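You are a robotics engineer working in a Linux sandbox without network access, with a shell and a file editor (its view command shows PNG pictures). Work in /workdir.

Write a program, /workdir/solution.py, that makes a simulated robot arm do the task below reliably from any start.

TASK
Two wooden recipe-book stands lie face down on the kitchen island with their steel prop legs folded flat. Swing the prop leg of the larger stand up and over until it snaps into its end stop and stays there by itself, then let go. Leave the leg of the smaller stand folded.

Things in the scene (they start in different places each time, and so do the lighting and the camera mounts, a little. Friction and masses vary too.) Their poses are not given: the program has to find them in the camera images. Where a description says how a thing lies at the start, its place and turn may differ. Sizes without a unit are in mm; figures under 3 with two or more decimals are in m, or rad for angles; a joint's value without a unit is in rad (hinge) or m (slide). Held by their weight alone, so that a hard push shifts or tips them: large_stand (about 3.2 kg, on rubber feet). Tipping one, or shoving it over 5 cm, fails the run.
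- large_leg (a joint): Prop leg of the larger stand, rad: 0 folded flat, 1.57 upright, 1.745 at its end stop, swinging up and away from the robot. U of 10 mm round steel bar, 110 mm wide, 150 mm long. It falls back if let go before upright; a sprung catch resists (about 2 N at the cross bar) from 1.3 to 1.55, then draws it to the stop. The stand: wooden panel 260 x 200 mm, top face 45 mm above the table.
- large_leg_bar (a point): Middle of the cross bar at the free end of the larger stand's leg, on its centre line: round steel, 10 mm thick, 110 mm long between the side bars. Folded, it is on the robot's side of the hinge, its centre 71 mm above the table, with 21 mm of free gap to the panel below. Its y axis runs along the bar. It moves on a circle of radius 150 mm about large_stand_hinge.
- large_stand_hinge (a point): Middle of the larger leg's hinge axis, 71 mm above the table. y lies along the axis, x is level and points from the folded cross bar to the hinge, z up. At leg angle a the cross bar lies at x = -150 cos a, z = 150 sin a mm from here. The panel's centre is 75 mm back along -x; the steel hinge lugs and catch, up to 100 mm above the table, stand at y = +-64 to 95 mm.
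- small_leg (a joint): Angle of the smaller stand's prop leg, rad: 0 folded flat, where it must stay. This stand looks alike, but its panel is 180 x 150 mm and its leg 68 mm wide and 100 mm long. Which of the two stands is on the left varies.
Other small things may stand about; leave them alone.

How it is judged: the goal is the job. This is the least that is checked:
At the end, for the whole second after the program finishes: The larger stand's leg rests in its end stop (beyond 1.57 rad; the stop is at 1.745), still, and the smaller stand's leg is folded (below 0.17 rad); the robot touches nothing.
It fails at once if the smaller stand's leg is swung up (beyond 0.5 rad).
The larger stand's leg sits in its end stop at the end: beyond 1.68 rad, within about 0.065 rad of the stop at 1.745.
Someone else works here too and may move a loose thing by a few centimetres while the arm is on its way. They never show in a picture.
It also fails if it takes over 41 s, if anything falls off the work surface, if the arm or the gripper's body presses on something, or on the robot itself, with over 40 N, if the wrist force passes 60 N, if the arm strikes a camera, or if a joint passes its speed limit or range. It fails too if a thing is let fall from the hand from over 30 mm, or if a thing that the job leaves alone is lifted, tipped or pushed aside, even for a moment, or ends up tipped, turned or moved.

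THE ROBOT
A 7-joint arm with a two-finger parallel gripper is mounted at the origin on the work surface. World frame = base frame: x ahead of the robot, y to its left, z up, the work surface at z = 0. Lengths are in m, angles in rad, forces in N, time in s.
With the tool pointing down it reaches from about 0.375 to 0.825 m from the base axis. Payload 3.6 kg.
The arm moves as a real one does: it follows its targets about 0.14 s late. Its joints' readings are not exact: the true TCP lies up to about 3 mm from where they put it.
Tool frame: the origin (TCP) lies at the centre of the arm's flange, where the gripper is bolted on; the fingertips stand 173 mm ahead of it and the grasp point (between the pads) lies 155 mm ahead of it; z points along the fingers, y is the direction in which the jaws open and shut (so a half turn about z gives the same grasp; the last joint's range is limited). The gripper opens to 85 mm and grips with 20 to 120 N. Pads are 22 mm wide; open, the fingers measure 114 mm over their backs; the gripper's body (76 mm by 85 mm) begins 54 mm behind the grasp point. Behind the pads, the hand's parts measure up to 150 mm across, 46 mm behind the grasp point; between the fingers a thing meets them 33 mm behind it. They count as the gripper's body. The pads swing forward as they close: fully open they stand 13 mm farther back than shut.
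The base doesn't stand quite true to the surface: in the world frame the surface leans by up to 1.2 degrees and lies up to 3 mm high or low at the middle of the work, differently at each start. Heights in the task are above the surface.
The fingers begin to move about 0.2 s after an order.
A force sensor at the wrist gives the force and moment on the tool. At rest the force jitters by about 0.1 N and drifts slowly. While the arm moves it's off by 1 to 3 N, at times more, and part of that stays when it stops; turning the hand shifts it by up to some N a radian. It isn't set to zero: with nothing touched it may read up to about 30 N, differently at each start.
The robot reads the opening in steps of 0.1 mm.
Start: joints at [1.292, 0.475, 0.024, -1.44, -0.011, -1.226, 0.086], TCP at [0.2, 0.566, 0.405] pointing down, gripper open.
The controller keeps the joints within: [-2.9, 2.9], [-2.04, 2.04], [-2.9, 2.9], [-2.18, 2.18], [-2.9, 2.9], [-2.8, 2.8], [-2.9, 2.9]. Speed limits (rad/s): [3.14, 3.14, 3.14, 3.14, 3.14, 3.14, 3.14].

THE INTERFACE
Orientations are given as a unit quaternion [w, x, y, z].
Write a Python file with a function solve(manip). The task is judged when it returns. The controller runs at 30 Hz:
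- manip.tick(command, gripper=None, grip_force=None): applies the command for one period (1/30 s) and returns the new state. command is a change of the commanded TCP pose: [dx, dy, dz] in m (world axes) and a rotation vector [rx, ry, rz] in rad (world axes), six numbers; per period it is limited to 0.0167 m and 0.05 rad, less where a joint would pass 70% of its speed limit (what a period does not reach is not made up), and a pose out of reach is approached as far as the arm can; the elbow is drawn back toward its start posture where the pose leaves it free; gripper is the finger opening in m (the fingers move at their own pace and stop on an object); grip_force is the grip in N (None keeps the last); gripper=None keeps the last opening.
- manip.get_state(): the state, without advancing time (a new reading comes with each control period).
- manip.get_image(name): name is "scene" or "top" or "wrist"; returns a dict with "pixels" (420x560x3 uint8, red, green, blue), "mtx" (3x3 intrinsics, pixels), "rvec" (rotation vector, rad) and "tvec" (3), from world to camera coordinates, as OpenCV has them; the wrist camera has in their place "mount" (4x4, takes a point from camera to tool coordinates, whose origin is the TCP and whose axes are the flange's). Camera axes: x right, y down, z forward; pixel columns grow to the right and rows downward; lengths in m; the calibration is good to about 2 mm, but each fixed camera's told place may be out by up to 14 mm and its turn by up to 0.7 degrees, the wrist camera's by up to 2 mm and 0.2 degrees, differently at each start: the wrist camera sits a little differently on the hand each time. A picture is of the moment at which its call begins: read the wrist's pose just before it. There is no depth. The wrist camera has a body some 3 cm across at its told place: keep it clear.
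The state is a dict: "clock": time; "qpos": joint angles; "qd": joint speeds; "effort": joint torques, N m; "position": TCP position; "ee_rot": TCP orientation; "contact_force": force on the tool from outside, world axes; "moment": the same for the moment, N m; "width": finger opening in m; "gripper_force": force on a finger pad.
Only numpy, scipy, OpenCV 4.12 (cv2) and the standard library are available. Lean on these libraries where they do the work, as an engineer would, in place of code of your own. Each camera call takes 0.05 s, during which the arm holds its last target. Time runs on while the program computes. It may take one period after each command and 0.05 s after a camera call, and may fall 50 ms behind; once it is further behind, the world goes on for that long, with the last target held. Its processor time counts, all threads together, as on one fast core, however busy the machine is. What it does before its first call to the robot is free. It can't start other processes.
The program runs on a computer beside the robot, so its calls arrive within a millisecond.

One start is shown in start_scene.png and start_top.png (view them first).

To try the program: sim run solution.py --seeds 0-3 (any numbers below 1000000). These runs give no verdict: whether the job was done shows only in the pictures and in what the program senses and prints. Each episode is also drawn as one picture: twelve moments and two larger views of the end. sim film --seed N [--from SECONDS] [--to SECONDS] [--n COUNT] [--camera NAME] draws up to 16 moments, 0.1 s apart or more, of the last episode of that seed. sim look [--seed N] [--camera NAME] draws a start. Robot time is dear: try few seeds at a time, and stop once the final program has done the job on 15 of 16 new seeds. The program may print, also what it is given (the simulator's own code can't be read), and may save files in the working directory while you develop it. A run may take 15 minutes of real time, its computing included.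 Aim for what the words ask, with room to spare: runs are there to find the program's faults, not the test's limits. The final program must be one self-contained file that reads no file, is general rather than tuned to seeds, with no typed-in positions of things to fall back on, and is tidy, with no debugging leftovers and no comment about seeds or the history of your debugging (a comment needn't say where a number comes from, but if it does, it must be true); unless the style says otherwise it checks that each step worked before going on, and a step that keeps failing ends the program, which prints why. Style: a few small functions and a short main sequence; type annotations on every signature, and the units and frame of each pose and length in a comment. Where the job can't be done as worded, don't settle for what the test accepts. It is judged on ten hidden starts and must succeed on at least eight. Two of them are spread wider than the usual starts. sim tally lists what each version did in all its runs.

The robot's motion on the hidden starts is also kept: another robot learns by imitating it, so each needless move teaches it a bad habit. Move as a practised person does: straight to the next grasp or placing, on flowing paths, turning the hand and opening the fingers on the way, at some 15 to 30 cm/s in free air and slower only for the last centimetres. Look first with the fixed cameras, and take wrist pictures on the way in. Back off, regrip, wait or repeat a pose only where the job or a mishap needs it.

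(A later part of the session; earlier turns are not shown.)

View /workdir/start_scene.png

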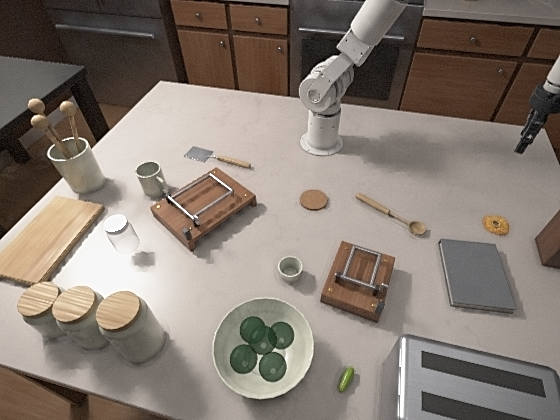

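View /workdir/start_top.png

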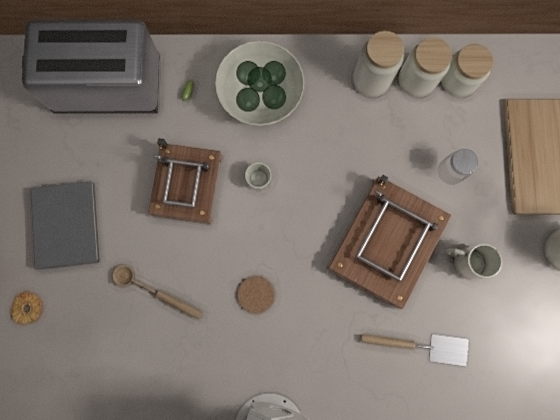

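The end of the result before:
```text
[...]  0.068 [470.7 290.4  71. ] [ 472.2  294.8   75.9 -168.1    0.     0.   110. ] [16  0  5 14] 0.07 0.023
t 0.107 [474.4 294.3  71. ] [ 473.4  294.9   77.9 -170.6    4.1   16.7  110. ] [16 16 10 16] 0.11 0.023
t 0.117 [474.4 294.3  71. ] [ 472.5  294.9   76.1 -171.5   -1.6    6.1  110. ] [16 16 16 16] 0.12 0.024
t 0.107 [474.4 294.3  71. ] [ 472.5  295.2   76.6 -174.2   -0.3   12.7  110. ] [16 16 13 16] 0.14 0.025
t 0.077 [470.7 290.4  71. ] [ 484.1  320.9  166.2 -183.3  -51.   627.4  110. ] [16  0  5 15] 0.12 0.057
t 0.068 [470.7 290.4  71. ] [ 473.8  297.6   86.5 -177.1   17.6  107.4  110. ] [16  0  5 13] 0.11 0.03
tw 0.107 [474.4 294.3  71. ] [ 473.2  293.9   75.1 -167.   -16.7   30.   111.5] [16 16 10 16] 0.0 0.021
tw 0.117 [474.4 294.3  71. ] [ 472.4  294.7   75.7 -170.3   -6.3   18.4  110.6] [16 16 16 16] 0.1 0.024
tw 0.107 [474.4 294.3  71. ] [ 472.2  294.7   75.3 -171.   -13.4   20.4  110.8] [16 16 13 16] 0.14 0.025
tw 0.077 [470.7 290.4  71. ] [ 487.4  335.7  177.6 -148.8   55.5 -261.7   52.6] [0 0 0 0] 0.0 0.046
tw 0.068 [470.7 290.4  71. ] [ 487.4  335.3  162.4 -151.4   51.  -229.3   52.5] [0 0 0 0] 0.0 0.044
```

```bash
cd /workdir; cat > solution.py <<'E'
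"""Swing the prop leg of the larger recipe-book stand up into its end stop.

The top camera finds the leg, the wrist camera refines it on the way in, and the
hand, pointing down, pinches the round cross bar and carries it around the hinge.

Units are m, rad, s and N. Points and vectors are in the world frame unless noted.
The leg frame has its origin at the middle of the folded cross bar, x toward the
hinge, y along the bar and z up from the panel.
"""
from dataclasses import dataclass
from typing import Any, Optional

import cv2
import numpy as np
from scipy.optimize import least_squares
from scipy.spatial.transform import Rotation

cv2.setNumThreads(1)

UP = np.array([0.0, 0.0, 1.0])  # unit vector, world
LEG_LENGTH = 0.150      # m, hinge axis to cross bar
LEG_WIDTH = 0.110       # m, between the side bars' centre lines
BAR_RADIUS = 0.005      # m
BAR_HEIGHT = 0.071      # m, folded cross bar above the table
STOP_ANGLE = 1.745      # rad, leg angle at the end stop
SEATED_ANGLE = 1.68     # rad, least measured leg angle that counts as in the stop

GRASP_HEIGHT = 0.156    # m, TCP above the cross bar when holding it
CLEAR_HEIGHT = 0.215    # m, TCP above the cross bar with the fingertips clear of it
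LOOK_HEIGHT = 0.310     # m, TCP above the cross bar with the whole leg in view
OPENING = 0.045         # m, between the pads around the cross bar
GRIP_FORCE = 20.0       # N, light, so that the bar turns between the pads

PERIOD = 1 / 30         # s
LAG = 0.14              # s, of the arm behind its target
TRAVEL_SPEED = 0.28     # m/s
ACCELERATION = 0.9      # m/s^2
ATTEMPTS = 3


class StepFailed(Exception):
    """A step did not work; the message says why."""


@dataclass
class Leg:
    """Pose of the leg frame in the world."""
    origin: np.ndarray  # m, world
    turn: Rotation      # leg frame to world

    def point(self, local: np.ndarray) -> np.ndarray:
        """World position (m) of points given in the leg frame (m)."""
        return self.origin + self.turn.apply(local)

    def bar(self, angle: float, radius: float = LEG_LENGTH) -> np.ndarray:
        """World position (m) of the cross bar's middle at a leg angle (rad)."""
        return self.point(np.array([LEG_LENGTH - radius * np.cos(angle), 0.0, radius * np.sin(angle)]))

    @property
    def yaw(self) -> float:
        """Heading (rad) of the leg frame's x axis about world z."""
        return float(self.turn.as_euler("ZYX")[0])


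# ---------------------------------------------------------------- seeing

@dataclass
class View:
    """One picture and its camera."""
    warmth: np.ndarray      # per pixel: about 0.2 on wood, about 0 on steel
    projection: np.ndarray  # 3x4, world (m) to pixels
    eye: np.ndarray         # m, camera centre, world


def take_view(manip: Any, camera: str) -> View:
    """Take a picture and reduce it to a cue that shadows hardly change."""
    state = manip.get_state()
    image = manip.get_image(camera)
    if camera == "wrist":
        tool = np.eye(4)  # tool to world, m
        tool[:3, :3] = Rotation.from_quat(state["ee_rot"], scalar_first=True).as_matrix()
        tool[:3, 3] = state["position"]
        to_camera = np.linalg.inv(tool @ image["mount"])[:3]
    else:
        to_camera = np.c_[Rotation.from_rotvec(image["rvec"]).as_matrix(), image["tvec"]]
    red, _, blue = cv2.split(cv2.GaussianBlur(image["pixels"].astype(np.float32), (0, 0), 0.7))
    return View((red - blue) / (red + blue + 20), image["mtx"] @ to_camera,
                -to_camera[:, :3].T @ to_camera[:, 3])


def search_leg(view: View, centre: np.ndarray, half_size: float, yaws: np.ndarray) -> tuple[Leg, float]:
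    """Match the folded leg's steel rectangle in a level square about centre (m, world).

    Returns the best pose among the given yaws (rad) and its score, 0 to 1.
    """
    cell = 0.003  # m
    size = int(2 * half_size / cell)
    grid = np.array([[cell, 0, centre[0] - half_size], [0, cell, centre[1] - half_size],
                     [0, 0, centre[2]], [0, 0, 1]])  # cell indices to world, m
    flat = cv2.warpPerspective(view.warmth, view.projection @ grid, (size, size),
                               flags=cv2.WARP_INVERSE_MAP | cv2.INTER_LINEAR)
    disc = cv2.getStructuringElement(cv2.MORPH_ELLIPSE, (7, 7))
    steel = np.minimum(cv2.morphologyEx(flat, cv2.MORPH_BLACKHAT, disc) / 0.15, 1)
    half = int(0.11 / cell)
    x, y = np.meshgrid(*[np.arange(-half, half + 1) * cell] * 2)  # m, from the leg's middle
    matches = []
    for yaw in yaws:
        along, across = np.cos(yaw) * x + np.sin(yaw) * y, np.cos(yaw) * y - np.sin(yaw) * x
        off_bar = np.abs(np.maximum(np.abs(along) - LEG_LENGTH / 2, np.abs(across) - LEG_WIDTH / 2))
        template = np.interp(off_bar, [0.003, 0.007, 0.015, 0.018], [1, -0.5, -0.5, 0]).astype(np.float32)
        scores = cv2.matchTemplate(steel, template / template[template > 0].sum(), cv2.TM_CCORR)
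        _, score, _, (column, row) = cv2.minMaxLoc(scores)
        turn = Rotation.from_rotvec(yaw * UP)
        middle = grid[:3] @ [column + half, row + half, 1]
        matches.append((Leg(middle - turn.apply([LEG_LENGTH / 2, 0, 0]), turn), score))
    return max(matches, key=lambda match: match[1])


def trace_bars(view: View, points: np.ndarray, axes: np.ndarray, reach: float) -> tuple[np.ndarray, np.ndarray]:
    """Slide points (m, world) across bars with the given axes onto the bars' centre lines.

    Returns the moved points, and for each whether steel with wood on both sides
    was seen within reach (m).
    """
    step, edge = 0.0005, 4  # m between samples; samples to each side of an edge
    radius, slide = round(BAR_RADIUS / step), round(reach / step)  # samples
    across = np.cross(axes, points - view.eye)
    across /= np.linalg.norm(across, axis=1, keepdims=True)
    span = slide + radius + edge
    samples = points[:, None] + step * np.arange(-span, span + 1)[:, None] * across[:, None]
    pixels = cv2.perspectiveTransform(samples, view.projection).astype(np.float32)
    profile = cv2.remap(view.warmth, pixels, None, cv2.INTER_LINEAR)
    rise = cv2.blur(profile[:, 2 * edge:] - profile[:, :-2 * edge], (7, 1))
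    into, out_of = -rise[:, :-2 * radius], rise[:, 2 * radius:]
    best = (into + out_of).argmax(axis=1)
    contrast = np.minimum(into, out_of)[np.arange(len(points)), best]
    seen = (contrast > 0.05) & (best > 0) & (best < 2 * slide)
    return points + step * (best - slide)[:, None] * across, seen


def fit_leg(view: View, guess: Leg, freedom: np.ndarray) -> tuple[Leg, np.ndarray]:
    """Fit the folded leg's pose to its bars in a wrist picture.

    freedom is the guess's uncertainty: x, y, z (m) and turns about them (rad), world.
    Returns the pose and the share seen of cross bar, axle and the two side bars.
    """
    spread = np.linspace(-1, 1, 16)
    local = np.array(  # m, leg frame, clear of the corners
        [[x, s * (LEG_WIDTH / 2 - 0.014), 0] for x in (0, LEG_LENGTH) for s in spread]
        + [[LEG_LENGTH / 2 + s * (LEG_LENGTH / 2 - 0.014), y, 0]
           for y in (-LEG_WIDTH / 2, LEG_WIDTH / 2) for s in spread])
    axes = guess.turn.apply(np.repeat([[0.0, 1, 0], [1, 0, 0]], 2 * len(spread), axis=0))

    def moved(change: np.ndarray) -> Leg:
        shift, turn = np.split(change * freedom, 2)
        return Leg(guess.origin + shift, Rotation.from_rotvec(turn) * guess.turn)

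    change = np.zeros(6)
    for reach in (0.010, 0.004):  # m
        traced, seen = trace_bars(view, moved(change).point(local), axes, reach)
        normals = np.cross(axes, traced - view.eye)
        normals /= np.linalg.norm(normals, axis=1, keepdims=True)

        def misfit(trial: np.ndarray) -> np.ndarray:
            distance = np.sum((moved(trial).point(local) - traced) * normals, axis=1)  # m
            return np.r_[distance[seen] / 0.0007, trial]

        change = least_squares(misfit, change, loss="soft_l1", max_nfev=12).x
    return moved(change), seen.reshape(4, -1).mean(axis=1)


def find_leg(manip: Any) -> Leg:
    """Find the larger leg, roughly, with the fixed cameras."""
    workspace = np.array([0.5, 0.0, BAR_HEIGHT])  # m, world, middle of the searched square
    for camera in ("top", "scene"):
        leg, score = search_leg(take_view(manip, camera), workspace, 0.6, np.radians(np.arange(-88, 89, 4)))
        print("dbg", camera, score, leg.origin, leg.yaw)
        if score > 0.35:
            return leg
    raise StepFailed("the fixed cameras do not show the larger leg lying folded")


def refine_leg(manip: Any, leg: Leg, close_up: bool) -> Leg:
    """Find the leg again in a wrist picture. A close-up shows only part of it."""
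    view = take_view(manip, "wrist")
    middle = leg.point(np.array([LEG_LENGTH / 2, 0, 0]))
    found, score = search_leg(view, middle, 0.20, leg.yaw + np.radians(np.arange(-18, 19, 3)))
    if close_up:
        turn = Rotation.from_rotvec((found.yaw - leg.yaw) * UP) * leg.turn
        fitted, seen = fit_leg(view, Leg(np.r_[found.origin[:2], leg.origin[2]], turn),
                               np.array([0.01, 0.01, 0.001, 0.002, 0.002, 0.05]))
    else:
        fitted, seen = fit_leg(view, found, np.array([0.01, 0.01, 0.01, 0.012, 0.012, 0.05]))
    print("dbg wrist", round(score, 2), seen, fitted.origin.round(4), fitted.turn.as_euler("ZYX").round(3))
    if seen[0] < 0.5 or seen[2:].max() < 0.5 or (not close_up and np.sort(seen)[1] < 0.25):
        raise StepFailed("the wrist camera does not show the folded leg")
    return fitted


def raised_angle(manip: Any, leg: Leg) -> Optional[float]:
    """Leg angle (rad) from a wrist picture over the hinge; None if it is not near the stop."""
    view = take_view(manip, "wrist")
    axis = leg.turn.apply([0.0, 1, 0])
    points = leg.bar(STOP_ANGLE) + np.linspace(-0.045, 0.045, 31)[:, None] * axis
    traced, seen = trace_bars(view, points, axis, 0.020)
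    print("dbg seen", seen.sum())
    if seen.sum() < 4:
        return None
    onward = leg.turn.apply([np.sin(STOP_ANGLE), 0, np.cos(STOP_ANGLE)])
    return STOP_ANGLE + float(np.median((traced - points)[seen] @ onward)) / LEG_LENGTH


# ---------------------------------------------------------------- moving

class Arm:
    """Keeps the TCP's target and moves it smoothly."""

    def __init__(self, manip: Any) -> None:
        self.manip = manip
        self.state = manip.get_state()
        self.target = np.array(self.state["position"])  # m, world
        self.velocity = np.zeros(3)                     # m/s, world
        self.turn = Rotation.from_quat(self.state["ee_rot"], scalar_first=True)  # tool to world
        self.wanted_turn = self.turn
        self.turn_speed = 0.0                           # rad/s
        self.opening: Optional[float] = None            # m
        self.trail = [np.r_[self.state["clock"], self.target]]  # s and m: past targets
        self.forces = [np.array(self.state["contact_force"])]   # N, world: past readings

    def force(self, count: int = 2) -> np.ndarray:
        """Mean of the last wrist force readings (N, world), with the sensor's offset."""
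        return np.mean(self.forces[-count:], axis=0)

    def step(self, velocity: np.ndarray, trim: bool = True) -> None:
        """Move one period at velocity (m/s, world), turning toward the wanted orientation.

        With trim, the offset between the target and the measured TCP is worked off.
        """
        left = (self.wanted_turn * self.turn.inv()).as_rotvec()  # rad
        angle = np.linalg.norm(left)
        self.turn_speed = min(self.turn_speed + 3.0 * PERIOD, 1.3, 4.0 * angle)
        spin = left * self.turn_speed * PERIOD / max(angle, 1e-9)
        shift = velocity * PERIOD
        if trim:
            times, *past = np.transpose(self.trail[-12:])
            expected = np.array([np.interp(self.state["clock"] - LAG, times, axis) for axis in past])
            shift = shift + 0.06 * (expected - self.state["position"])
        self.velocity = velocity
        self.target = self.target + velocity * PERIOD
        self.turn = Rotation.from_rotvec(spin) * self.turn
        self.state = self.manip.tick(np.r_[shift, spin], gripper=self.opening, grip_force=GRIP_FORCE)
        self.trail.append(np.r_[self.state["clock"], self.target])
        self.forces.append(np.array(self.state["contact_force"]))

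    def glide(self, goal: np.ndarray, speed: float, blend: float = 0.0, force_limit: float = 15.0) -> None:
        """Move toward goal (m, world) at up to speed (m/s).

        With blend (m), return that far short of it, still moving, for the next move to take over.
        """
        rest = self.force(4)
        while (distance := np.linalg.norm(goal - self.target)) > max(blend, 0.0005):
            room = distance + blend  # m
            wanted = (goal - self.target) / distance * min(speed, np.sqrt(ACCELERATION * room), 9 * room)
            change = wanted - self.velocity
            self.step(self.velocity + change * min(1, ACCELERATION * PERIOD / max(np.linalg.norm(change), 1e-9)))
            if np.linalg.norm(self.force() - rest) > force_limit:
                raise StepFailed("the hand ran into something")

    def face(self, leg: Leg) -> None:
        """Start turning the hand, pointing down, so that the jaws close across the bar."""
        bearing = np.arctan2(leg.origin[1], leg.origin[0])  # rad, about the base
        now = self.state["position"]
        heading = self.turn.as_euler("ZYX")[0]              # rad, of the tool's x axis
        last_joint = self.state["qpos"][6] + bearing - np.arctan2(now[1], now[0])  # rad, if not turned
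        nearest = (leg.yaw - heading) % np.pi - np.pi / 2
        turns = [turn for turn in (nearest, nearest - np.pi, nearest + np.pi) if abs(last_joint - turn) < 2.75]
        self.wanted_turn = Rotation.from_euler("ZX", [heading + min(turns, key=abs), np.pi])


def fly_over(arm: Arm, leg: Leg) -> None:
    """Travel to where the wrist camera sees the whole leg, keeping clear of the base."""
    arm.face(leg)
    goal = leg.point(np.array([0.03, 0, 0])) + LOOK_HEIGHT * UP
    middle = (arm.target + goal) / 2
    radius = np.linalg.norm(middle[:2])  # m, from the base axis
    if radius < 0.42:
        arm.glide(np.r_[middle[:2] * 0.42 / radius, middle[2]], TRAVEL_SPEED, blend=0.10)
    arm.glide(goal, TRAVEL_SPEED, blend=0.025)


def come_down(arm: Arm, leg: Leg) -> Leg:
    """Bring the fingers astride the cross bar, looking on the way. Returns the refined pose."""
    leg = refine_leg(arm.manip, leg, close_up=False)
    arm.opening = OPENING
    for _ in range(ATTEMPTS):
        arm.face(leg)
        arm.glide(leg.origin + CLEAR_HEIGHT * UP, 0.20, blend=0.012)
        before, leg = leg, refine_leg(arm.manip, leg, close_up=True)
        if np.linalg.norm(leg.origin - before.origin) < 0.008:
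            arm.face(leg)
            arm.glide(leg.origin + GRASP_HEIGHT * UP, 0.12, force_limit=8.0)
            return leg
    raise StepFailed("the stand does not keep still")


def pinch(arm: Arm) -> np.ndarray:
    """Close on the cross bar. Returns the force reading (N, world) from before touching it."""
    arm.opening = 0.0
    rest = arm.force(4)
    for _ in range(40):
        touching = arm.state["width"] < 0.022
        if not touching:
            rest = arm.force(4)
        arm.step(np.zeros(3), trim=not touching)
        if arm.state["gripper_force"] > GRIP_FORCE / 2:
            break
    check_grip(arm)
    return rest


def check_grip(arm: Arm) -> None:
    """Fail unless the pads are about one bar's thickness apart."""
    if abs(arm.state["width"] - 2 * BAR_RADIUS) > 0.005:
        raise StepFailed(f"the cross bar is not between the pads (opening {arm.state['width'] * 1000:.0f} mm)")


def swing(arm: Arm, leg: Leg, rest: np.ndarray) -> None:
    """Carry the cross bar around the hinge until the end stop pushes back.

    rest is the force reading (N, world) with nothing touched.
    """
    grasp = arm.target - leg.bar(0.0)  # m, from the cross bar to the TCP
    angle, speed, radius = 0.0, 0.0, LEG_LENGTH  # rad, m/s along the arc, m
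    while angle < STOP_ANGLE + 0.05:
        force = leg.turn.inv().apply(arm.force() - rest)  # N, leg frame
        outward = force @ [-np.cos(angle), 0, np.sin(angle)]
        resistance = -force @ [np.sin(angle), 0, np.cos(angle)]
        if angle > SEATED_ANGLE and resistance > 4.0:
            return
        if np.linalg.norm(force) > 20.0:
            raise StepFailed(f"the leg jams at {angle:.2f} rad")
        check_grip(arm)
        radius += 0.004 * (outward - np.clip(outward, -2.0, 2.0)) * PERIOD
        to_go = max(STOP_ANGLE - 0.04 - angle, 0.0) * LEG_LENGTH  # m
        speed = min(speed + 0.5 * PERIOD, 0.17, np.sqrt(0.018 ** 2 + 0.5 * to_go))
        angle += speed * PERIOD / LEG_LENGTH
        arm.step((leg.bar(angle, radius) + grasp - arm.target) / PERIOD, trim=False)
        print("dbg sw", round(angle, 3), round(radius, 4), round(outward, 1), round(resistance, 1), round(force[1], 1), round(arm.state["width"], 4), round(arm.state["gripper_force"], 1))


def let_go(arm: Arm) -> None:
    """Open the fingers and lift them clear of the bar."""
    arm.opening = OPENING
    for _ in range(30):
        arm.step(np.zeros(3), trim=False)
        if arm.state["width"] > 0.022:
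            break
    else:
        raise StepFailed("the fingers do not open")
    arm.glide(arm.target + (CLEAR_HEIGHT - GRASP_HEIGHT) * UP, 0.20, force_limit=np.inf)


def solve(manip: Any) -> None:
    """Raise the larger stand's leg into its end stop."""
    arm = Arm(manip)
    leg = find_leg(manip)
    fly_over(arm, leg)
    leg = come_down(arm, leg)
    swing(arm, leg, pinch(arm))
    let_go(arm)
    print(raised_angle(manip, leg))
E
cat solution.py rec.py > dev.py; sim run dev.py --seeds 1
```

```text
seed 1: ran (10.23 s)
  peaks (forces smoothed over 0.04 s; joint_speed as a share of its limit): {'wrist_N': 14.19, 'joint_speed': 0.28}
  printed:
    dbg top 0.7206677198410034 [ 0.35463893 -0.28740662  0.071     ] -0.20943951023931956
    dbg wrist 0.71 [1.     0.75   0.6875 1.    ] [ 0.3642 -0.3062  0.076 ] [-0.231  0.014 -0.016]
    dbg wrist 0.71 [1.     0.625  0.6875 1.    ] [ 0.3634 -0.3062  0.0753] [-0.233  0.014 -0.016]
    dbg sw 0.004 0.1499 -3.0 1.5 1.8 0.009 21.7
    dbg sw 0.011 0.1499 -1.9 1.9 -1.6 0.009 21.7
    dbg sw 0.022 0.1499 -0.8 1.1 -0.6 0.009 21.7
    dbg sw 0.037 0.1499 -1.5 1.1 -0.0 0.009 21.7
    dbg sw 0.056 0.1498 -2.5 1.5 -0.3 0.009 21.7
    dbg sw 0.078 0.1495 -4.0 1.7 -0.8 0.009 21.7
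    dbg sw 0.104 0.149 -6.4 1.8 -1.6 0.009 21.7
    dbg sw 0.133 0.1481 -8.1 1.7 -2.4 0.009 21.6
    dbg sw 0.167 0.1473 -8.4 1.5 -3.0 0.009 21.7
    dbg sw 0.204 0.1464 -8.4 1.2 -3.0 0.009 21.7
    dbg sw 0.241 0.1456 -8.0 1.5 -2.3 0.009 21.7
    dbg sw 0.279 0.145 -6.6 2.1 -1.7 0.009 21.8
    dbg sw 0.317 0.1446 -5.5 2.5 -1.4 0.009 21.8
    dbg sw 0.355 0.1442 -4.4 2.5 -1.0 0.009 21.8
    dbg sw 0.393 0.1442 -2.5 2.8 -0.4 0.009 21.7
    dbg sw 0.43 0.1442 -1.7 3.1 0.5 0.009 21.7
    dbg sw 0.468 0.1442 -1.6 2.9 0.1 0.009 21.6
    dbg sw 0.506 0.1442 -1.0 3.0 -1.3 0.009 21.6
    dbg sw 0.544 0.1442 0.1 2.9 -1.5 0.009 21.6
    dbg sw 0.581 0.1442 1.2 2.8 -1.3 0.009 21.5
    dbg sw 0.619 0.1442 2.2 3.4 -1.1 0.009 21.5
    dbg sw 0.657 0.1444 3.2 3.8 -1.0 0.009 21.5
    dbg sw 0.695 0.1447 4.3 3.9 -1.5 0.009 21.5
    dbg sw 0.733 0.1451 5.0 3.8 -0.8 0.009 21.5
    dbg sw 0.77 0.1455 5.6 3.2 -0.1 0.009 21.5
    dbg sw 0.808 0.1461 6.2 2.7 -0.4 0.009 21.5
    dbg sw 0.846 0.1468 6.9 3.3 0.4 0.009 21.5
    dbg sw 0.884 0.1475 7.3 3.8 0.9 0.009 21.3
    dbg sw 0.921 0.1482 7.3 3.8 0.6 0.009 21.3
    dbg sw 0.959 0.149 7.9 3.7 0.7 0.009 21.2
    dbg sw 0.997 0.1497 7.6 3.4 0.8 0.009 21.0
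    dbg sw 1.035 0.1502 5.6 3.2 -0.1 0.009 20.6
    dbg sw 1.073 0.1502 2.1 3.3 -1.5 0.009 20.4
    dbg sw 1.11 0.1502 -1.2 2.9 -2.6 0.009 20.3
    dbg sw 1.148 0.1502 -2.2 2.1 -2.8 0.009 19.9
    dbg sw 1.186 0.1499 -3.6 0.8 -3.0 0.009 19.7
    dbg sw 1.224 0.1493 -6.7 -0.1 -4.0 0.009 19.7
    dbg sw 1.261 0.1485 -8.0 0.2 -4.7 0.009 19.9
    dbg sw 1.299 0.148 -6.0 0.3 -4.5 0.009 20.1
    dbg sw 1.337 0.1479 -2.4 0.6 -3.1 0.009 19.9
    dbg sw 1.374 0.1479 -0.8 1.0 -2.5 0.009 20.5
    dbg sw 1.409 0.148 2.6 2.7 -2.1 0.009 20.6
    dbg sw 1.443 0.1486 6.4 3.8 -1.4 0.009 20.6
    dbg sw 1.474 0.1492 6.4 3.8 -2.0 0.009 20.6
    dbg sw 1.504 0.1497 5.7 4.0 -2.7 0.009 20.7
    dbg sw 1.531 0.1501 5.2 3.4 -2.5 0.009 20.5
    dbg sw 1.557 0.1503 3.2 3.5 -1.8 0.009 20.6
    dbg sw 1.581 0.1503 2.1 3.6 -1.6 0.009 20.5
    dbg sw 1.603 0.1504 2.6 3.3 -1.5 0.009 20.4
    dbg sw 1.622 0.1505 2.6 2.9 -1.8 0.009 20.3
    dbg sw 1.64 0.1505 2.6 3.0 -1.9 0.009 20.4
    dbg sw 1.656 0.1507 3.2 3.4 -2.0 0.009 20.3
    dbg sw 1.67 0.1508 3.0 2.7 -2.4 0.009 20.2
    dbg sw 1.682 0.1509 2.1 1.6 -3.0 0.009 20.2
    dbg sw 1.692 0.1509 1.4 0.6 -3.5 0.009 20.3
    dbg sw 1.7 0.1509 1.9 0.6 -4.0 0.009 20.0
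    dbg sw 1.706 0.1509 1.7 1.4 -4.0 0.009 20.3
    dbg sw 1.71 0.1509 1.1 1.3 -3.5 0.009 20.4
    dbg sw 1.714 0.1509 1.9 0.8 -4.5 0.009 20.4
    dbg sw 1.718 0.1509 1.8 0.5 -5.3 0.009 20.4
    dbg sw 1.722 0.1509 1.8 0.2 -5.2 0.009 20.5
    dbg sw 1.726 0.1509 2.0 0.1 -5.5 0.009 20.4
    dbg sw 1.73 0.1509 2.1 0.1 -5.6 0.009 20.4
    dbg sw 1.734 0.1509 1.9 0.4 -5.5 0.009 20.5
    dbg sw 1.738 0.1509 2.0 0.6 -5.3 0.009 20.4
    dbg sw 1.742 0.1509 1.6 0.4 -5.2 0.009 20.4
    dbg sw 1.746 0.1509 1.4 0.1 -5.1 0.009 20.4
    dbg sw 1.75 0.1509 1.6 0.2 -5.0 0.009 20.5
    dbg sw 1.754 0.1509 1.7 0.5 -4.9 0.009 20.4
    dbg sw 1.758 0.1509 1.5 0.4 -5.1 0.009 20.5
    dbg sw 1.762 0.1509 1.3 0.2 -5.1 0.009 20.5
    dbg sw 1.766 0.1509 1.4 0.4 -4.9 0.009 20.6
    dbg sw 1.77 0.1509 1.6 0.3 -4.9 0.009 20.5
    dbg sw 1.774 0.1509 1.8 -0.0 -5.3 0.009 20.5
    dbg sw 1.778 0.1509 2.0 -0.1 -5.5 0.009 20.7
    dbg sw 1.782 0.151 2.9 0.8 -5.9 0.009 20.7
    dbg sw 1.786 0.1512 3.5 1.7 -6.2 0.009 20.7
    dbg sw 1.79 0.1514 3.8 2.0 -6.1 0.009 20.9
    dbg sw 1.794 0.1517 4.4 3.5 -5.6 0.009 20.9
    dbg seen 22
    1.7549015539754331
    /workdir/data/r01478_818665.pkl
seed 1 drawn, picture: /workdir/pics/film_5_1.png
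1 run
```

View /workdir/pics/film_5_1.png

```bash
cd /workdir; cat > t4.py <<'E'
import pickle,sys,numpy as np,cv2
from scipy.spatial.transform import Rotation
np.set_printoptions(precision=1,suppress=True,linewidth=170)
log,imgs=pickle.load(open(sys.argv[1],'rb'))
P=np.array([l[2]['position'] for l in log]);C=imgs[0][1]['position']+np.cumsum([l[0][:3] for l in log],0)
for i in range(int(sys.argv[2]),len(log),2):
    s=log[i][2];R=Rotation.from_quat(s['ee_rot'],scalar_first=True)
    print(i,round(s['clock'],2),P[i]*1e3,'tip',(P[i]+R.apply([0,0,.156]))*1e3,'err',(C[i-4]-P[i])*1e3,'F',s['contact_force']-log[110][2]['contact_force'],round(s['width']*1e3,1),round(np.linalg.norm(P[i]-P[i-1])*3e3), R.apply([0,0,1e3])[:2])
E
python3 t4.py data/r01478_818665.pkl 96
```

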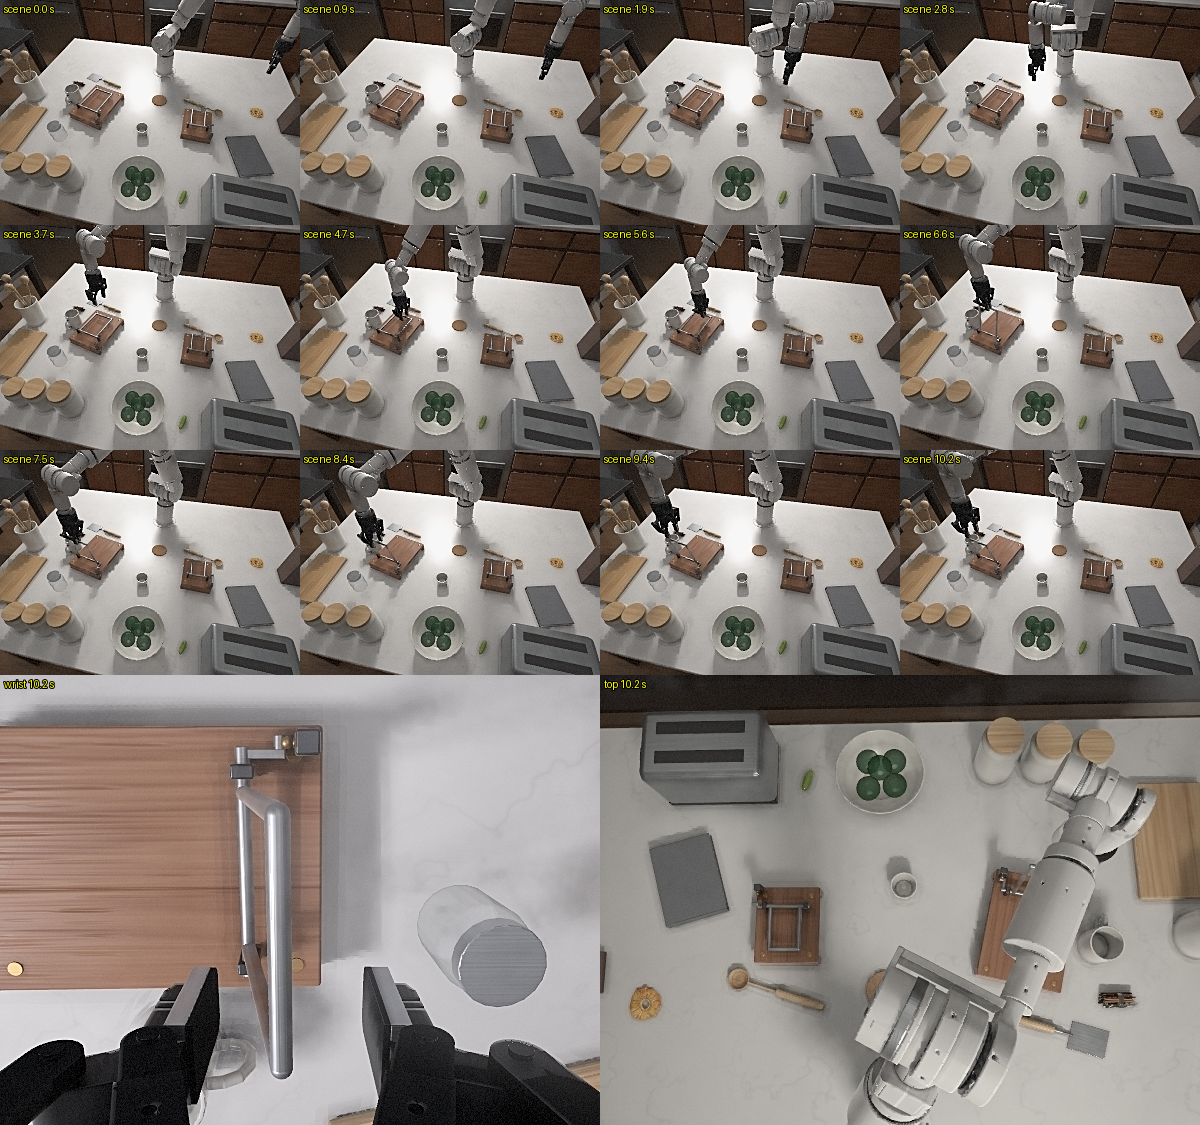

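```text
96 3.28 [ 379.  -225.6  383.1] tip [ 379.9 -224.7  227.1] err [-2.4 -1.9 -2.8] F [ 1.3  2.5 -1.1] 85.5 28 [5.9 5.5]
98 3.4 [ 380.1 -256.7  382.2] tip [ 381.5 -256.3  226.3] err [-2.2 10.9 -2.4] F [ 1.6  1.6 -0.4] 85.5 66 [9.2 2.6]
100 3.47 [ 378.7 -269.   382.1] tip [ 379.8 -268.6  226.1] err [ 0.4  6.7 -2.7] F [-0.3  0.6  0.7] 85.5 15 [6.9 2.8]
102 3.53 [ 380.7 -277.5  379.8] tip [ 381.6 -276.7  223.8] err [-0.7  0.8 -1.6] F [-0.5  2.  -0.3] 85.5 14 [5.9 5.3]
104 3.6 [ 381.8 -286.   375.6] tip [ 382.7 -285.   219.6] err [-1.6 -2.5 -1.4] F [ 1.1  1.9 -1.1] 81.9 15 [5.4 5.8]
106 3.67 [ 381.7 -294.2  369. ] tip [ 382.8 -293.6  213. ] err [-1.9 -3.2 -1.6] F [ 0.2  2.2 -1.6] 73.2 16 [7.3 4.1]
108 3.73 [ 380.5 -302.2  361.4] tip [ 382.4 -302.2  205.4] err [-2.2 -1.1 -3. ] F [ 1.5  2.1 -0. ] 63.9 17 [12.   0.2]
110 3.8 [ 376.9 -307.4  350.8] tip [ 378.7 -307.6  194.8] err [-1.   1.3 -3.7] F [0. 0. 0.] 54.1 19 [11.9 -1.2]
112 3.87 [ 374.8 -308.2  338.6] tip [ 376.7 -308.2  182.6] err [-1.9  1.7 -4.3] F [ 0.6  2.  -1.3] 45.5 19 [12.1 -0.1]
114 3.93 [ 372.1 -308.6  326.1] tip [ 373.9 -308.5  170.1] err [-2.1  2.1 -4.8] F [-0.5  2.  -2.2] 45.0 19 [11.6  0.4]
116 4.05 [ 367.8 -308.1  308.5] tip [ 368.9 -307.5  152.5] err [-0.6  1.7  0.2] F [ 0.4  3.1 -0.8] 45.0 12 [7.6 3.9]
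118 4.12 [ 367.1 -308.   301.2] tip [ 368.5 -307.6  145.2] err [-2.4  1.9 -3.2] F [1.1 1.7 0.3] 45.0 11 [8.7 2.6]
120 4.18 [ 367.  -307.5  292.8] tip [ 368.3 -307.1  136.8] err [-2.9  1.6 -3.4] F [ 0.6  1.7 -0.4] 45.0 13 [8.3 2.6]
122 4.25 [ 366.7 -307.   284.2] tip [ 367.9 -306.5  128.2] err [-3.1  1.4 -3.4] F [ 0.7  1.3 -0.8] 45.0 13 [7.5 3.1]
124 4.32 [ 366.4 -306.7  276. ] tip [ 367.5 -306.2  120. ] err [-3.2  1.3 -3.4] F [ 1.3  1.7 -0.7] 45.0 12 [7.2 3.1]
126 4.38 [ 366.1 -306.5  267.7] tip [ 367.2 -306.   111.7] err [-3.4  1.2 -3.1] F [0.8 2.3 0.2] 45.0 12 [7. 3.]
128 4.45 [ 365.9 -306.2  259.4] tip [ 366.9 -305.7  103.4] err [-3.6  1.  -2.7] F [ 0.5  1.8 -0. ] 45.0 13 [6.5 3.1]
130 4.52 [ 365.6 -306.   251.1] tip [ 366.5 -305.5   95.1] err [-3.8  0.9 -2.4] F [ 1.4  2.2 -0.2] 45.0 12 [6.  3.3]
132 4.58 [ 365.2 -305.8  243.6] tip [ 366.  -305.2   87.6] err [-3.9  0.7 -2.7] F [ 1.   1.6 -0.2] 45.0 11 [5.2 3.7]
134 4.65 [ 364.9 -305.6  238.1] tip [ 365.6 -305.    82.1] err [-3.9  0.6 -3.3] F [ 1.2  1.4 -0.6] 45.0 7 [4.6 3.9]
136 4.72 [ 364.7 -305.6  234.6] tip [ 365.4 -305.    78.6] err [-4.   0.5 -2.9] F [ 0.9  1.9 -0.9] 45.0 4 [4.8 4.1]
138 4.78 [ 364.6 -305.5  232.6] tip [ 365.4 -304.8   76.6] err [-4.1  0.3 -2.4] F [ 0.8  2.  -0.8] 45.0 3 [5.5 4.5]
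140 4.85 [ 364.4 -305.5  231.6] tip [ 365.4 -304.8   75.6] err [-4.2  0.2 -2.1] F [ 1.1  2.1 -0.4] 45.0 1 [5.9 4.5]
142 4.92 [ 364.3 -305.6  231. ] tip [ 365.2 -304.9   75. ] err [-4.2  0.3 -2. ] F [ 0.9  2.  -0.6] 45.0 1 [5.6 4.3]
144 4.98 [ 364.2 -305.7  230.6] tip [ 364.9 -305.    74.6] err [-4.2  0.3 -1.4] F [ 0.5  1.4 -0.1] 45.0 1 [4.8 4.3]
146 5.05 [ 364.  -305.7  230.1] tip [ 364.6 -305.    74.1] err [-4.2  0.3 -1. ] F [ 0.6  1.9 -0.4] 36.7 1 [3.8 4.6]
148 5.12 [ 363.9 -305.8  229.8] tip [ 364.3 -305.1   73.8] err [-4.2  0.3 -0.5] F [ 0.9  1.9 -0.3] 26.7 1 [2.8 4.9]
150 5.18 [ 363.8 -305.9  229.4] tip [ 364.  -305.1   73.4] err [-4.1  0.3  0. ] F [ 0.8  2.1 -0.2] 16.7 1 [1.8 5.3]
152 5.25 [ 364.7 -306.1  229.5] tip [ 365.5 -305.9   73.5] err [-5.1  0.5  0.1] F [ 3.4 -0.9 -2.8] 9.0 2 [5.7 1.5]
154 5.32 [ 364.7 -306.1  230. ] tip [ 365.6 -306.    74. ] err [-5.1  0.5 -0.2] F [ 1.7  1.7 -1.2] 9.0 1 [6.  1.1]
156 5.38 [ 364.6 -306.2  230.9] tip [ 365.6 -305.9   74.9] err [-5.1  0.5 -1.2] F [ 3.3  0.8 -2.1] 9.0 2 [6.3 1.5]
158 5.45 [ 364.5 -306.   233.2] tip [ 365.6 -305.9   77.2] err [-4.8  0.4 -1.8] F [ 7.5 -1.9 -2.8] 9.0 4 [6.7 1.2]
160 5.52 [ 364.7 -306.   237.3] tip [ 365.8 -305.8   81.3] err [-4.8  0.3 -2. ] F [ 7.7 -3.1 -2.9] 9.0 7 [6.9 0.8]
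162 5.58 [ 365.4 -306.2  243.2] tip [ 366.3 -306.    87.2] err [-4.8  0.5 -1.9] F [ 6.9 -1.5 -3.9] 9.0 10 [6.  1.8]
164 5.65 [ 366.8 -306.7  250.8] tip [ 367.4 -306.2   94.8] err [-3.8  0.6 -1.4] F [ 4.6 -0.4 -4.4] 9.0 12 [4.  3.5]
166 5.72 [ 368.9 -307.5  259.6] tip [ 369.2 -306.6  103.6] err [-2.4  0.7 -0.4] F [ 0.8  1.6 -4. ] 9.0 14 [1.6 5.6]
168 5.78 [ 371.8 -308.3  269.1] tip [ 371.6 -307.1  113.1] err [-1.2  0.7  0.4] F [ 0.4  0.9 -3.5] 9.0 15 [-1.3  7.7]
170 5.85 [ 375.2 -309.2  279. ] tip [ 374.7 -307.8  123. ] err [-0.5  0.7  0.6] F [-1.6  1.  -2.2] 9.0 16 [-3.6  8.9]
172 5.92 [ 379.2 -310.1  288.7] tip [ 378.5 -308.6  132.7] err [-0.2  0.8  0.9] F [-3.8  2.  -1.8] 9.0 16 [-4.9  9.5]
174 5.98 [ 383.8 -311.2  298.1] tip [ 382.8 -309.7  142.1] err [0.2 0.9 1.1] F [-5.9  1.6 -0.3] 9.0 16 [-6.2 10. ]
176 6.05 [ 389.  -312.5  307.3] tip [ 387.8 -310.9  151.3] err [0.6 1.  1.2] F [-5.6  3.   1.9] 9.0 16 [-7.6 10.3]
178 6.12 [ 394.9 -313.8  316.2] tip [ 393.5 -312.2  160.2] err [0.9 1.  1.1] F [-6.7  4.9  2.6] 9.0 16 [-8.8 10. ]
180 6.18 [ 401.5 -315.2  325.1] tip [ 400.  -313.8  169.1] err [0.8 1.  1. ] F [-6.6  4.2  3.2] 9.0 17 [-9.5  9.1]
182 6.25 [ 408.8 -316.6  333.8] tip [ 407.3 -315.5  177.8] err [0.3 1.  0.8] F [-5.4  4.1  3.7] 9.0 17 [-9.5  7.4]
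184 6.32 [ 416.8 -318.3  342.5] tip [ 415.7 -317.4  186.5] err [-0.3  1.   0.4] F [-2.6  0.5 -1.9] 9.0 18 [-7.1  5.5]
186 6.38 [ 425.8 -320.2  351.5] tip [ 426.1 -319.8  195.5] err [-1.4  1.1 -0.8] F [-0.7 -0.3 -2.8] 9.0 20 [1.7 2. ]
188 6.45 [ 435.2 -322.2  358.8] tip [ 436.  -322.1  202.8] err [-2.   1.2 -1.1] F [ 2.4 -3.2 -8. ] 9.0 17 [5.4 0.4]
190 6.52 [ 444.5 -324.4  364.4] tip [ 445.2 -324.4  208.4] err [-1.6  1.2 -1.4] F [ 0.4 -2.3 -4.4] 9.0 17 [4.6 0.2]
192 6.58 [ 454.  -326.7  368.8] tip [ 454.  -326.6  212.8] err [-0.8  1.1 -1.5] F [-0.9 -0.8 -1.5] 9.0 16 [0.1 0.8]
194 6.65 [ 464.  -329.1  372.5] tip [ 463.6 -329.   216.5] err [ 0.   1.1 -2.8] F [-3.6  1.4  6. ] 9.0 17 [-2.1  1.1]
196 6.72 [ 474.6 -331.6  375.5] tip [ 474.4 -331.6  219.5] err [ 0.1  1.1 -3.5] F [-3.9 -0.   5. ] 9.0 17 [-1.1  0.3]
198 6.78 [ 484.2 -334.   377.6] tip [ 484.  -334.   221.6] err [ 0.7  1.  -3.7] F [-3.6  1.3  1.3] 9.0 15 [-1.7  0.3]
200 6.85 [ 493.4 -336.2  379.5] tip [ 493.1 -336.2  223.5] err [ 0.7  1.1 -3.2] F [-2.7  1.2  2.5] 9.0 14 [-1.7  0.1]
202 6.92 [ 501.7 -338.1  380.6] tip [ 501.5 -338.2  224.6] err [ 0.7  1.1 -3. ] F [-2.9  0.9  2.5] 9.0 12 [-1.3 -0.2]
204 6.98 [ 509.  -339.8  381.1] tip [ 508.9 -339.9  225.1] err [ 0.6  1.1 -3.3] F [-1.6 -0.2  2.1] 9.0 11 [-0.8 -0.5]
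206 7.05 [ 515.7 -341.4  381.1] tip [ 515.8 -341.5  225.1] err [ 0.   1.2 -3.4] F [-0.1 -1.6  0.6] 9.0 10 [ 1.  -0.6]
208 7.12 [ 521.4 -342.8  380.5] tip [ 521.9 -342.9  224.5] err [-0.7  1.4 -3.1] F [-1.8 -1.3  0.3] 9.0 9 [ 2.9 -0.7]
210 7.18 [ 526.3 -343.9  379.8] tip [ 527.2 -344.1  223.8] err [-1.8  1.6 -2.6] F [-1.1 -3.4  1.8] 9.0 7 [ 6.1 -1.8]
212 7.25 [ 529.  -344.6  379.4] tip [ 530.  -344.8  223.4] err [-2.   1.7 -2.6] F [-0.4 -3.2  1.6] 9.0 4 [ 6.  -1.5]
214 7.32 [ 530.9 -345.1  379.1] tip [ 531.8 -345.3  223.1] err [-2.4  1.8 -2.5] F [-0.5 -3.4  1.6] 9.0 3 [ 5.8 -1.4]
216 7.38 [ 532.3 -345.4  378.8] tip [ 533.1 -345.6  222.8] err [-2.6  1.9 -2.4] F [-0.6 -3.   1.9] 9.0 2 [ 5.5 -1.3]
218 7.45 [ 533.5 -345.7  378.6] tip [ 534.4 -345.9  222.6] err [-2.7  1.9 -2.4] F [-0.2 -2.9  1.4] 9.0 2 [ 5.5 -1.3]
220 7.52 [ 534.7 -346.   378.4] tip [ 535.5 -346.2  222.4] err [-2.7  2.  -2.3] F [-0.7 -2.7  1.7] 9.0 2 [ 5.2 -1. ]
222 7.58 [ 535.8 -346.4  378.2] tip [ 536.6 -346.5  222.2] err [-2.7  2.  -2.4] F [-0.5 -2.9  1.3] 9.0 2 [ 5.1 -0.6]
224 7.65 [ 536.9 -346.7  377.9] tip [ 537.7 -346.7  221.9] err [-2.6  2.1 -2.3] F [-0.3 -3.   1.6] 9.0 2 [ 4.8 -0.2]
226 7.72 [ 538.2 -347.   377.7] tip [ 538.9 -347.   221.7] err [-2.7  2.1 -2.3] F [-0.1 -3.5  1.8] 9.0 2 [ 4.7 -0.1]
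228 7.78 [ 539.  -347.2  377.5] tip [ 539.4 -347.1  221.5] err [-2.5  2.  -2.4] F [-1.7 -3.7  3.3] 9.0 1 [2.6 0.6]
230 7.85 [ 539.6 -347.4  377.5] tip [ 539.6 -347.2  221.5] err [-1.9  2.  -2.6] F [-3.9 -2.3  5.2] 9.0 1 [-0.4  1.8]
232 7.92 [ 540.2 -347.7  377.4] tip [ 539.7 -347.3  221.4] err [-1.3  2.  -2.7] F [-7.5 -0.8  6.9] 9.0 1 [-2.8  2.8]
234 7.98 [ 540.6 -347.9  377.4] tip [ 539.9 -347.3  221.4] err [-0.5  1.9 -2.5] F [-9.6  0.4  8.1] 9.0 1 [-4.8  3.7]
236 8.05 [ 540.8 -348.   377.4] tip [ 539.9 -347.3  221.4] err [-0.   1.8 -2.4] F [-10.5   1.4   8.2] 9.0 0 [-5.7  4.1]
238 8.12 [ 541.5 -347.8  377.2] tip [ 540.9 -347.   221.2] err [-0.7  1.6 -2.2] F [-1.1 -0.4  0.8] 12.6 2 [-3.9  5. ]
240 8.18 [ 545.3 -344.   376. ] tip [ 545.8 -342.3  220. ] err [-4.5 -2.1 -1. ] F [ 0.2  0.1 -1.1] 22.3 9 [ 3.5 11.4]
242 8.25 [ 548.2 -340.4  376. ] tip [ 548.9 -338.7  220. ] err [-7.4 -5.8 -0.9] F [ 0.2  2.1 -0.5] 32.3 6 [ 4.7 10.6]
244 8.32 [ 548.7 -340.2  376.4] tip [ 549.4 -338.6  220.4] err [-7.9 -6.  -1.3] F [ 0.6  2.1 -1.1] 42.3 3 [ 4.1 10.4]
246 8.38 [ 547.5 -343.1  378.8] tip [ 547.6 -341.7  222.8] err [-6.9 -3.5 -0.6] F [ 0.7  1.9 -0.9] 45.0 6 [0.9 9.4]
248 8.45 [ 545.9 -346.1  385.2] tip [ 545.7 -344.6  229.3] err [-5.7 -1.4 -0. ] F [ 1.5  2.3 -2. ] 45.0 13 [-1.1  9.7]
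250 8.52 [ 544.  -349.3  395.9] tip [ 544.  -348.   239.9] err [-4.3  1.2  0.4] F [ 0.1  2.2 -0.4] 45.0 18 [-0.1  8.4]
252 8.58 [ 542.2 -352.   406.8] tip [ 542.3 -351.   250.8] err [-2.8  3.6  1.4] F [-0.2  1.3 -0.6] 45.0 16 [0.5 6.5]
254 8.65 [ 542.5 -351.5  416.2] tip [ 542.8 -350.4  260.2] err [-3.2  3.1  1.8] F [ 0.6  2.3 -0.4] 45.0 13 [1.8 6.9]
256 8.72 [ 542.7 -350.8  423.9] tip [ 543.1 -349.9  267.9] err [-3.3  2.8  1.9] F [ 0.5  1.8 -0.5] 45.0 11 [2.7 6. ]
258 8.78 [ 543.1 -349.8  429.2] tip [ 543.6 -349.   273.2] err [-3.4  2.4  1.3] F [ 1.   2.1 -0.4] 45.0 7 [3.4 5.4]
260 8.85 [ 543.4 -348.9  432.6] tip [ 544.  -348.1  276.6] err [-3.4  2.   0.5] F [ 0.8  1.7 -0.2] 45.0 5 [3.8 5. ]
```

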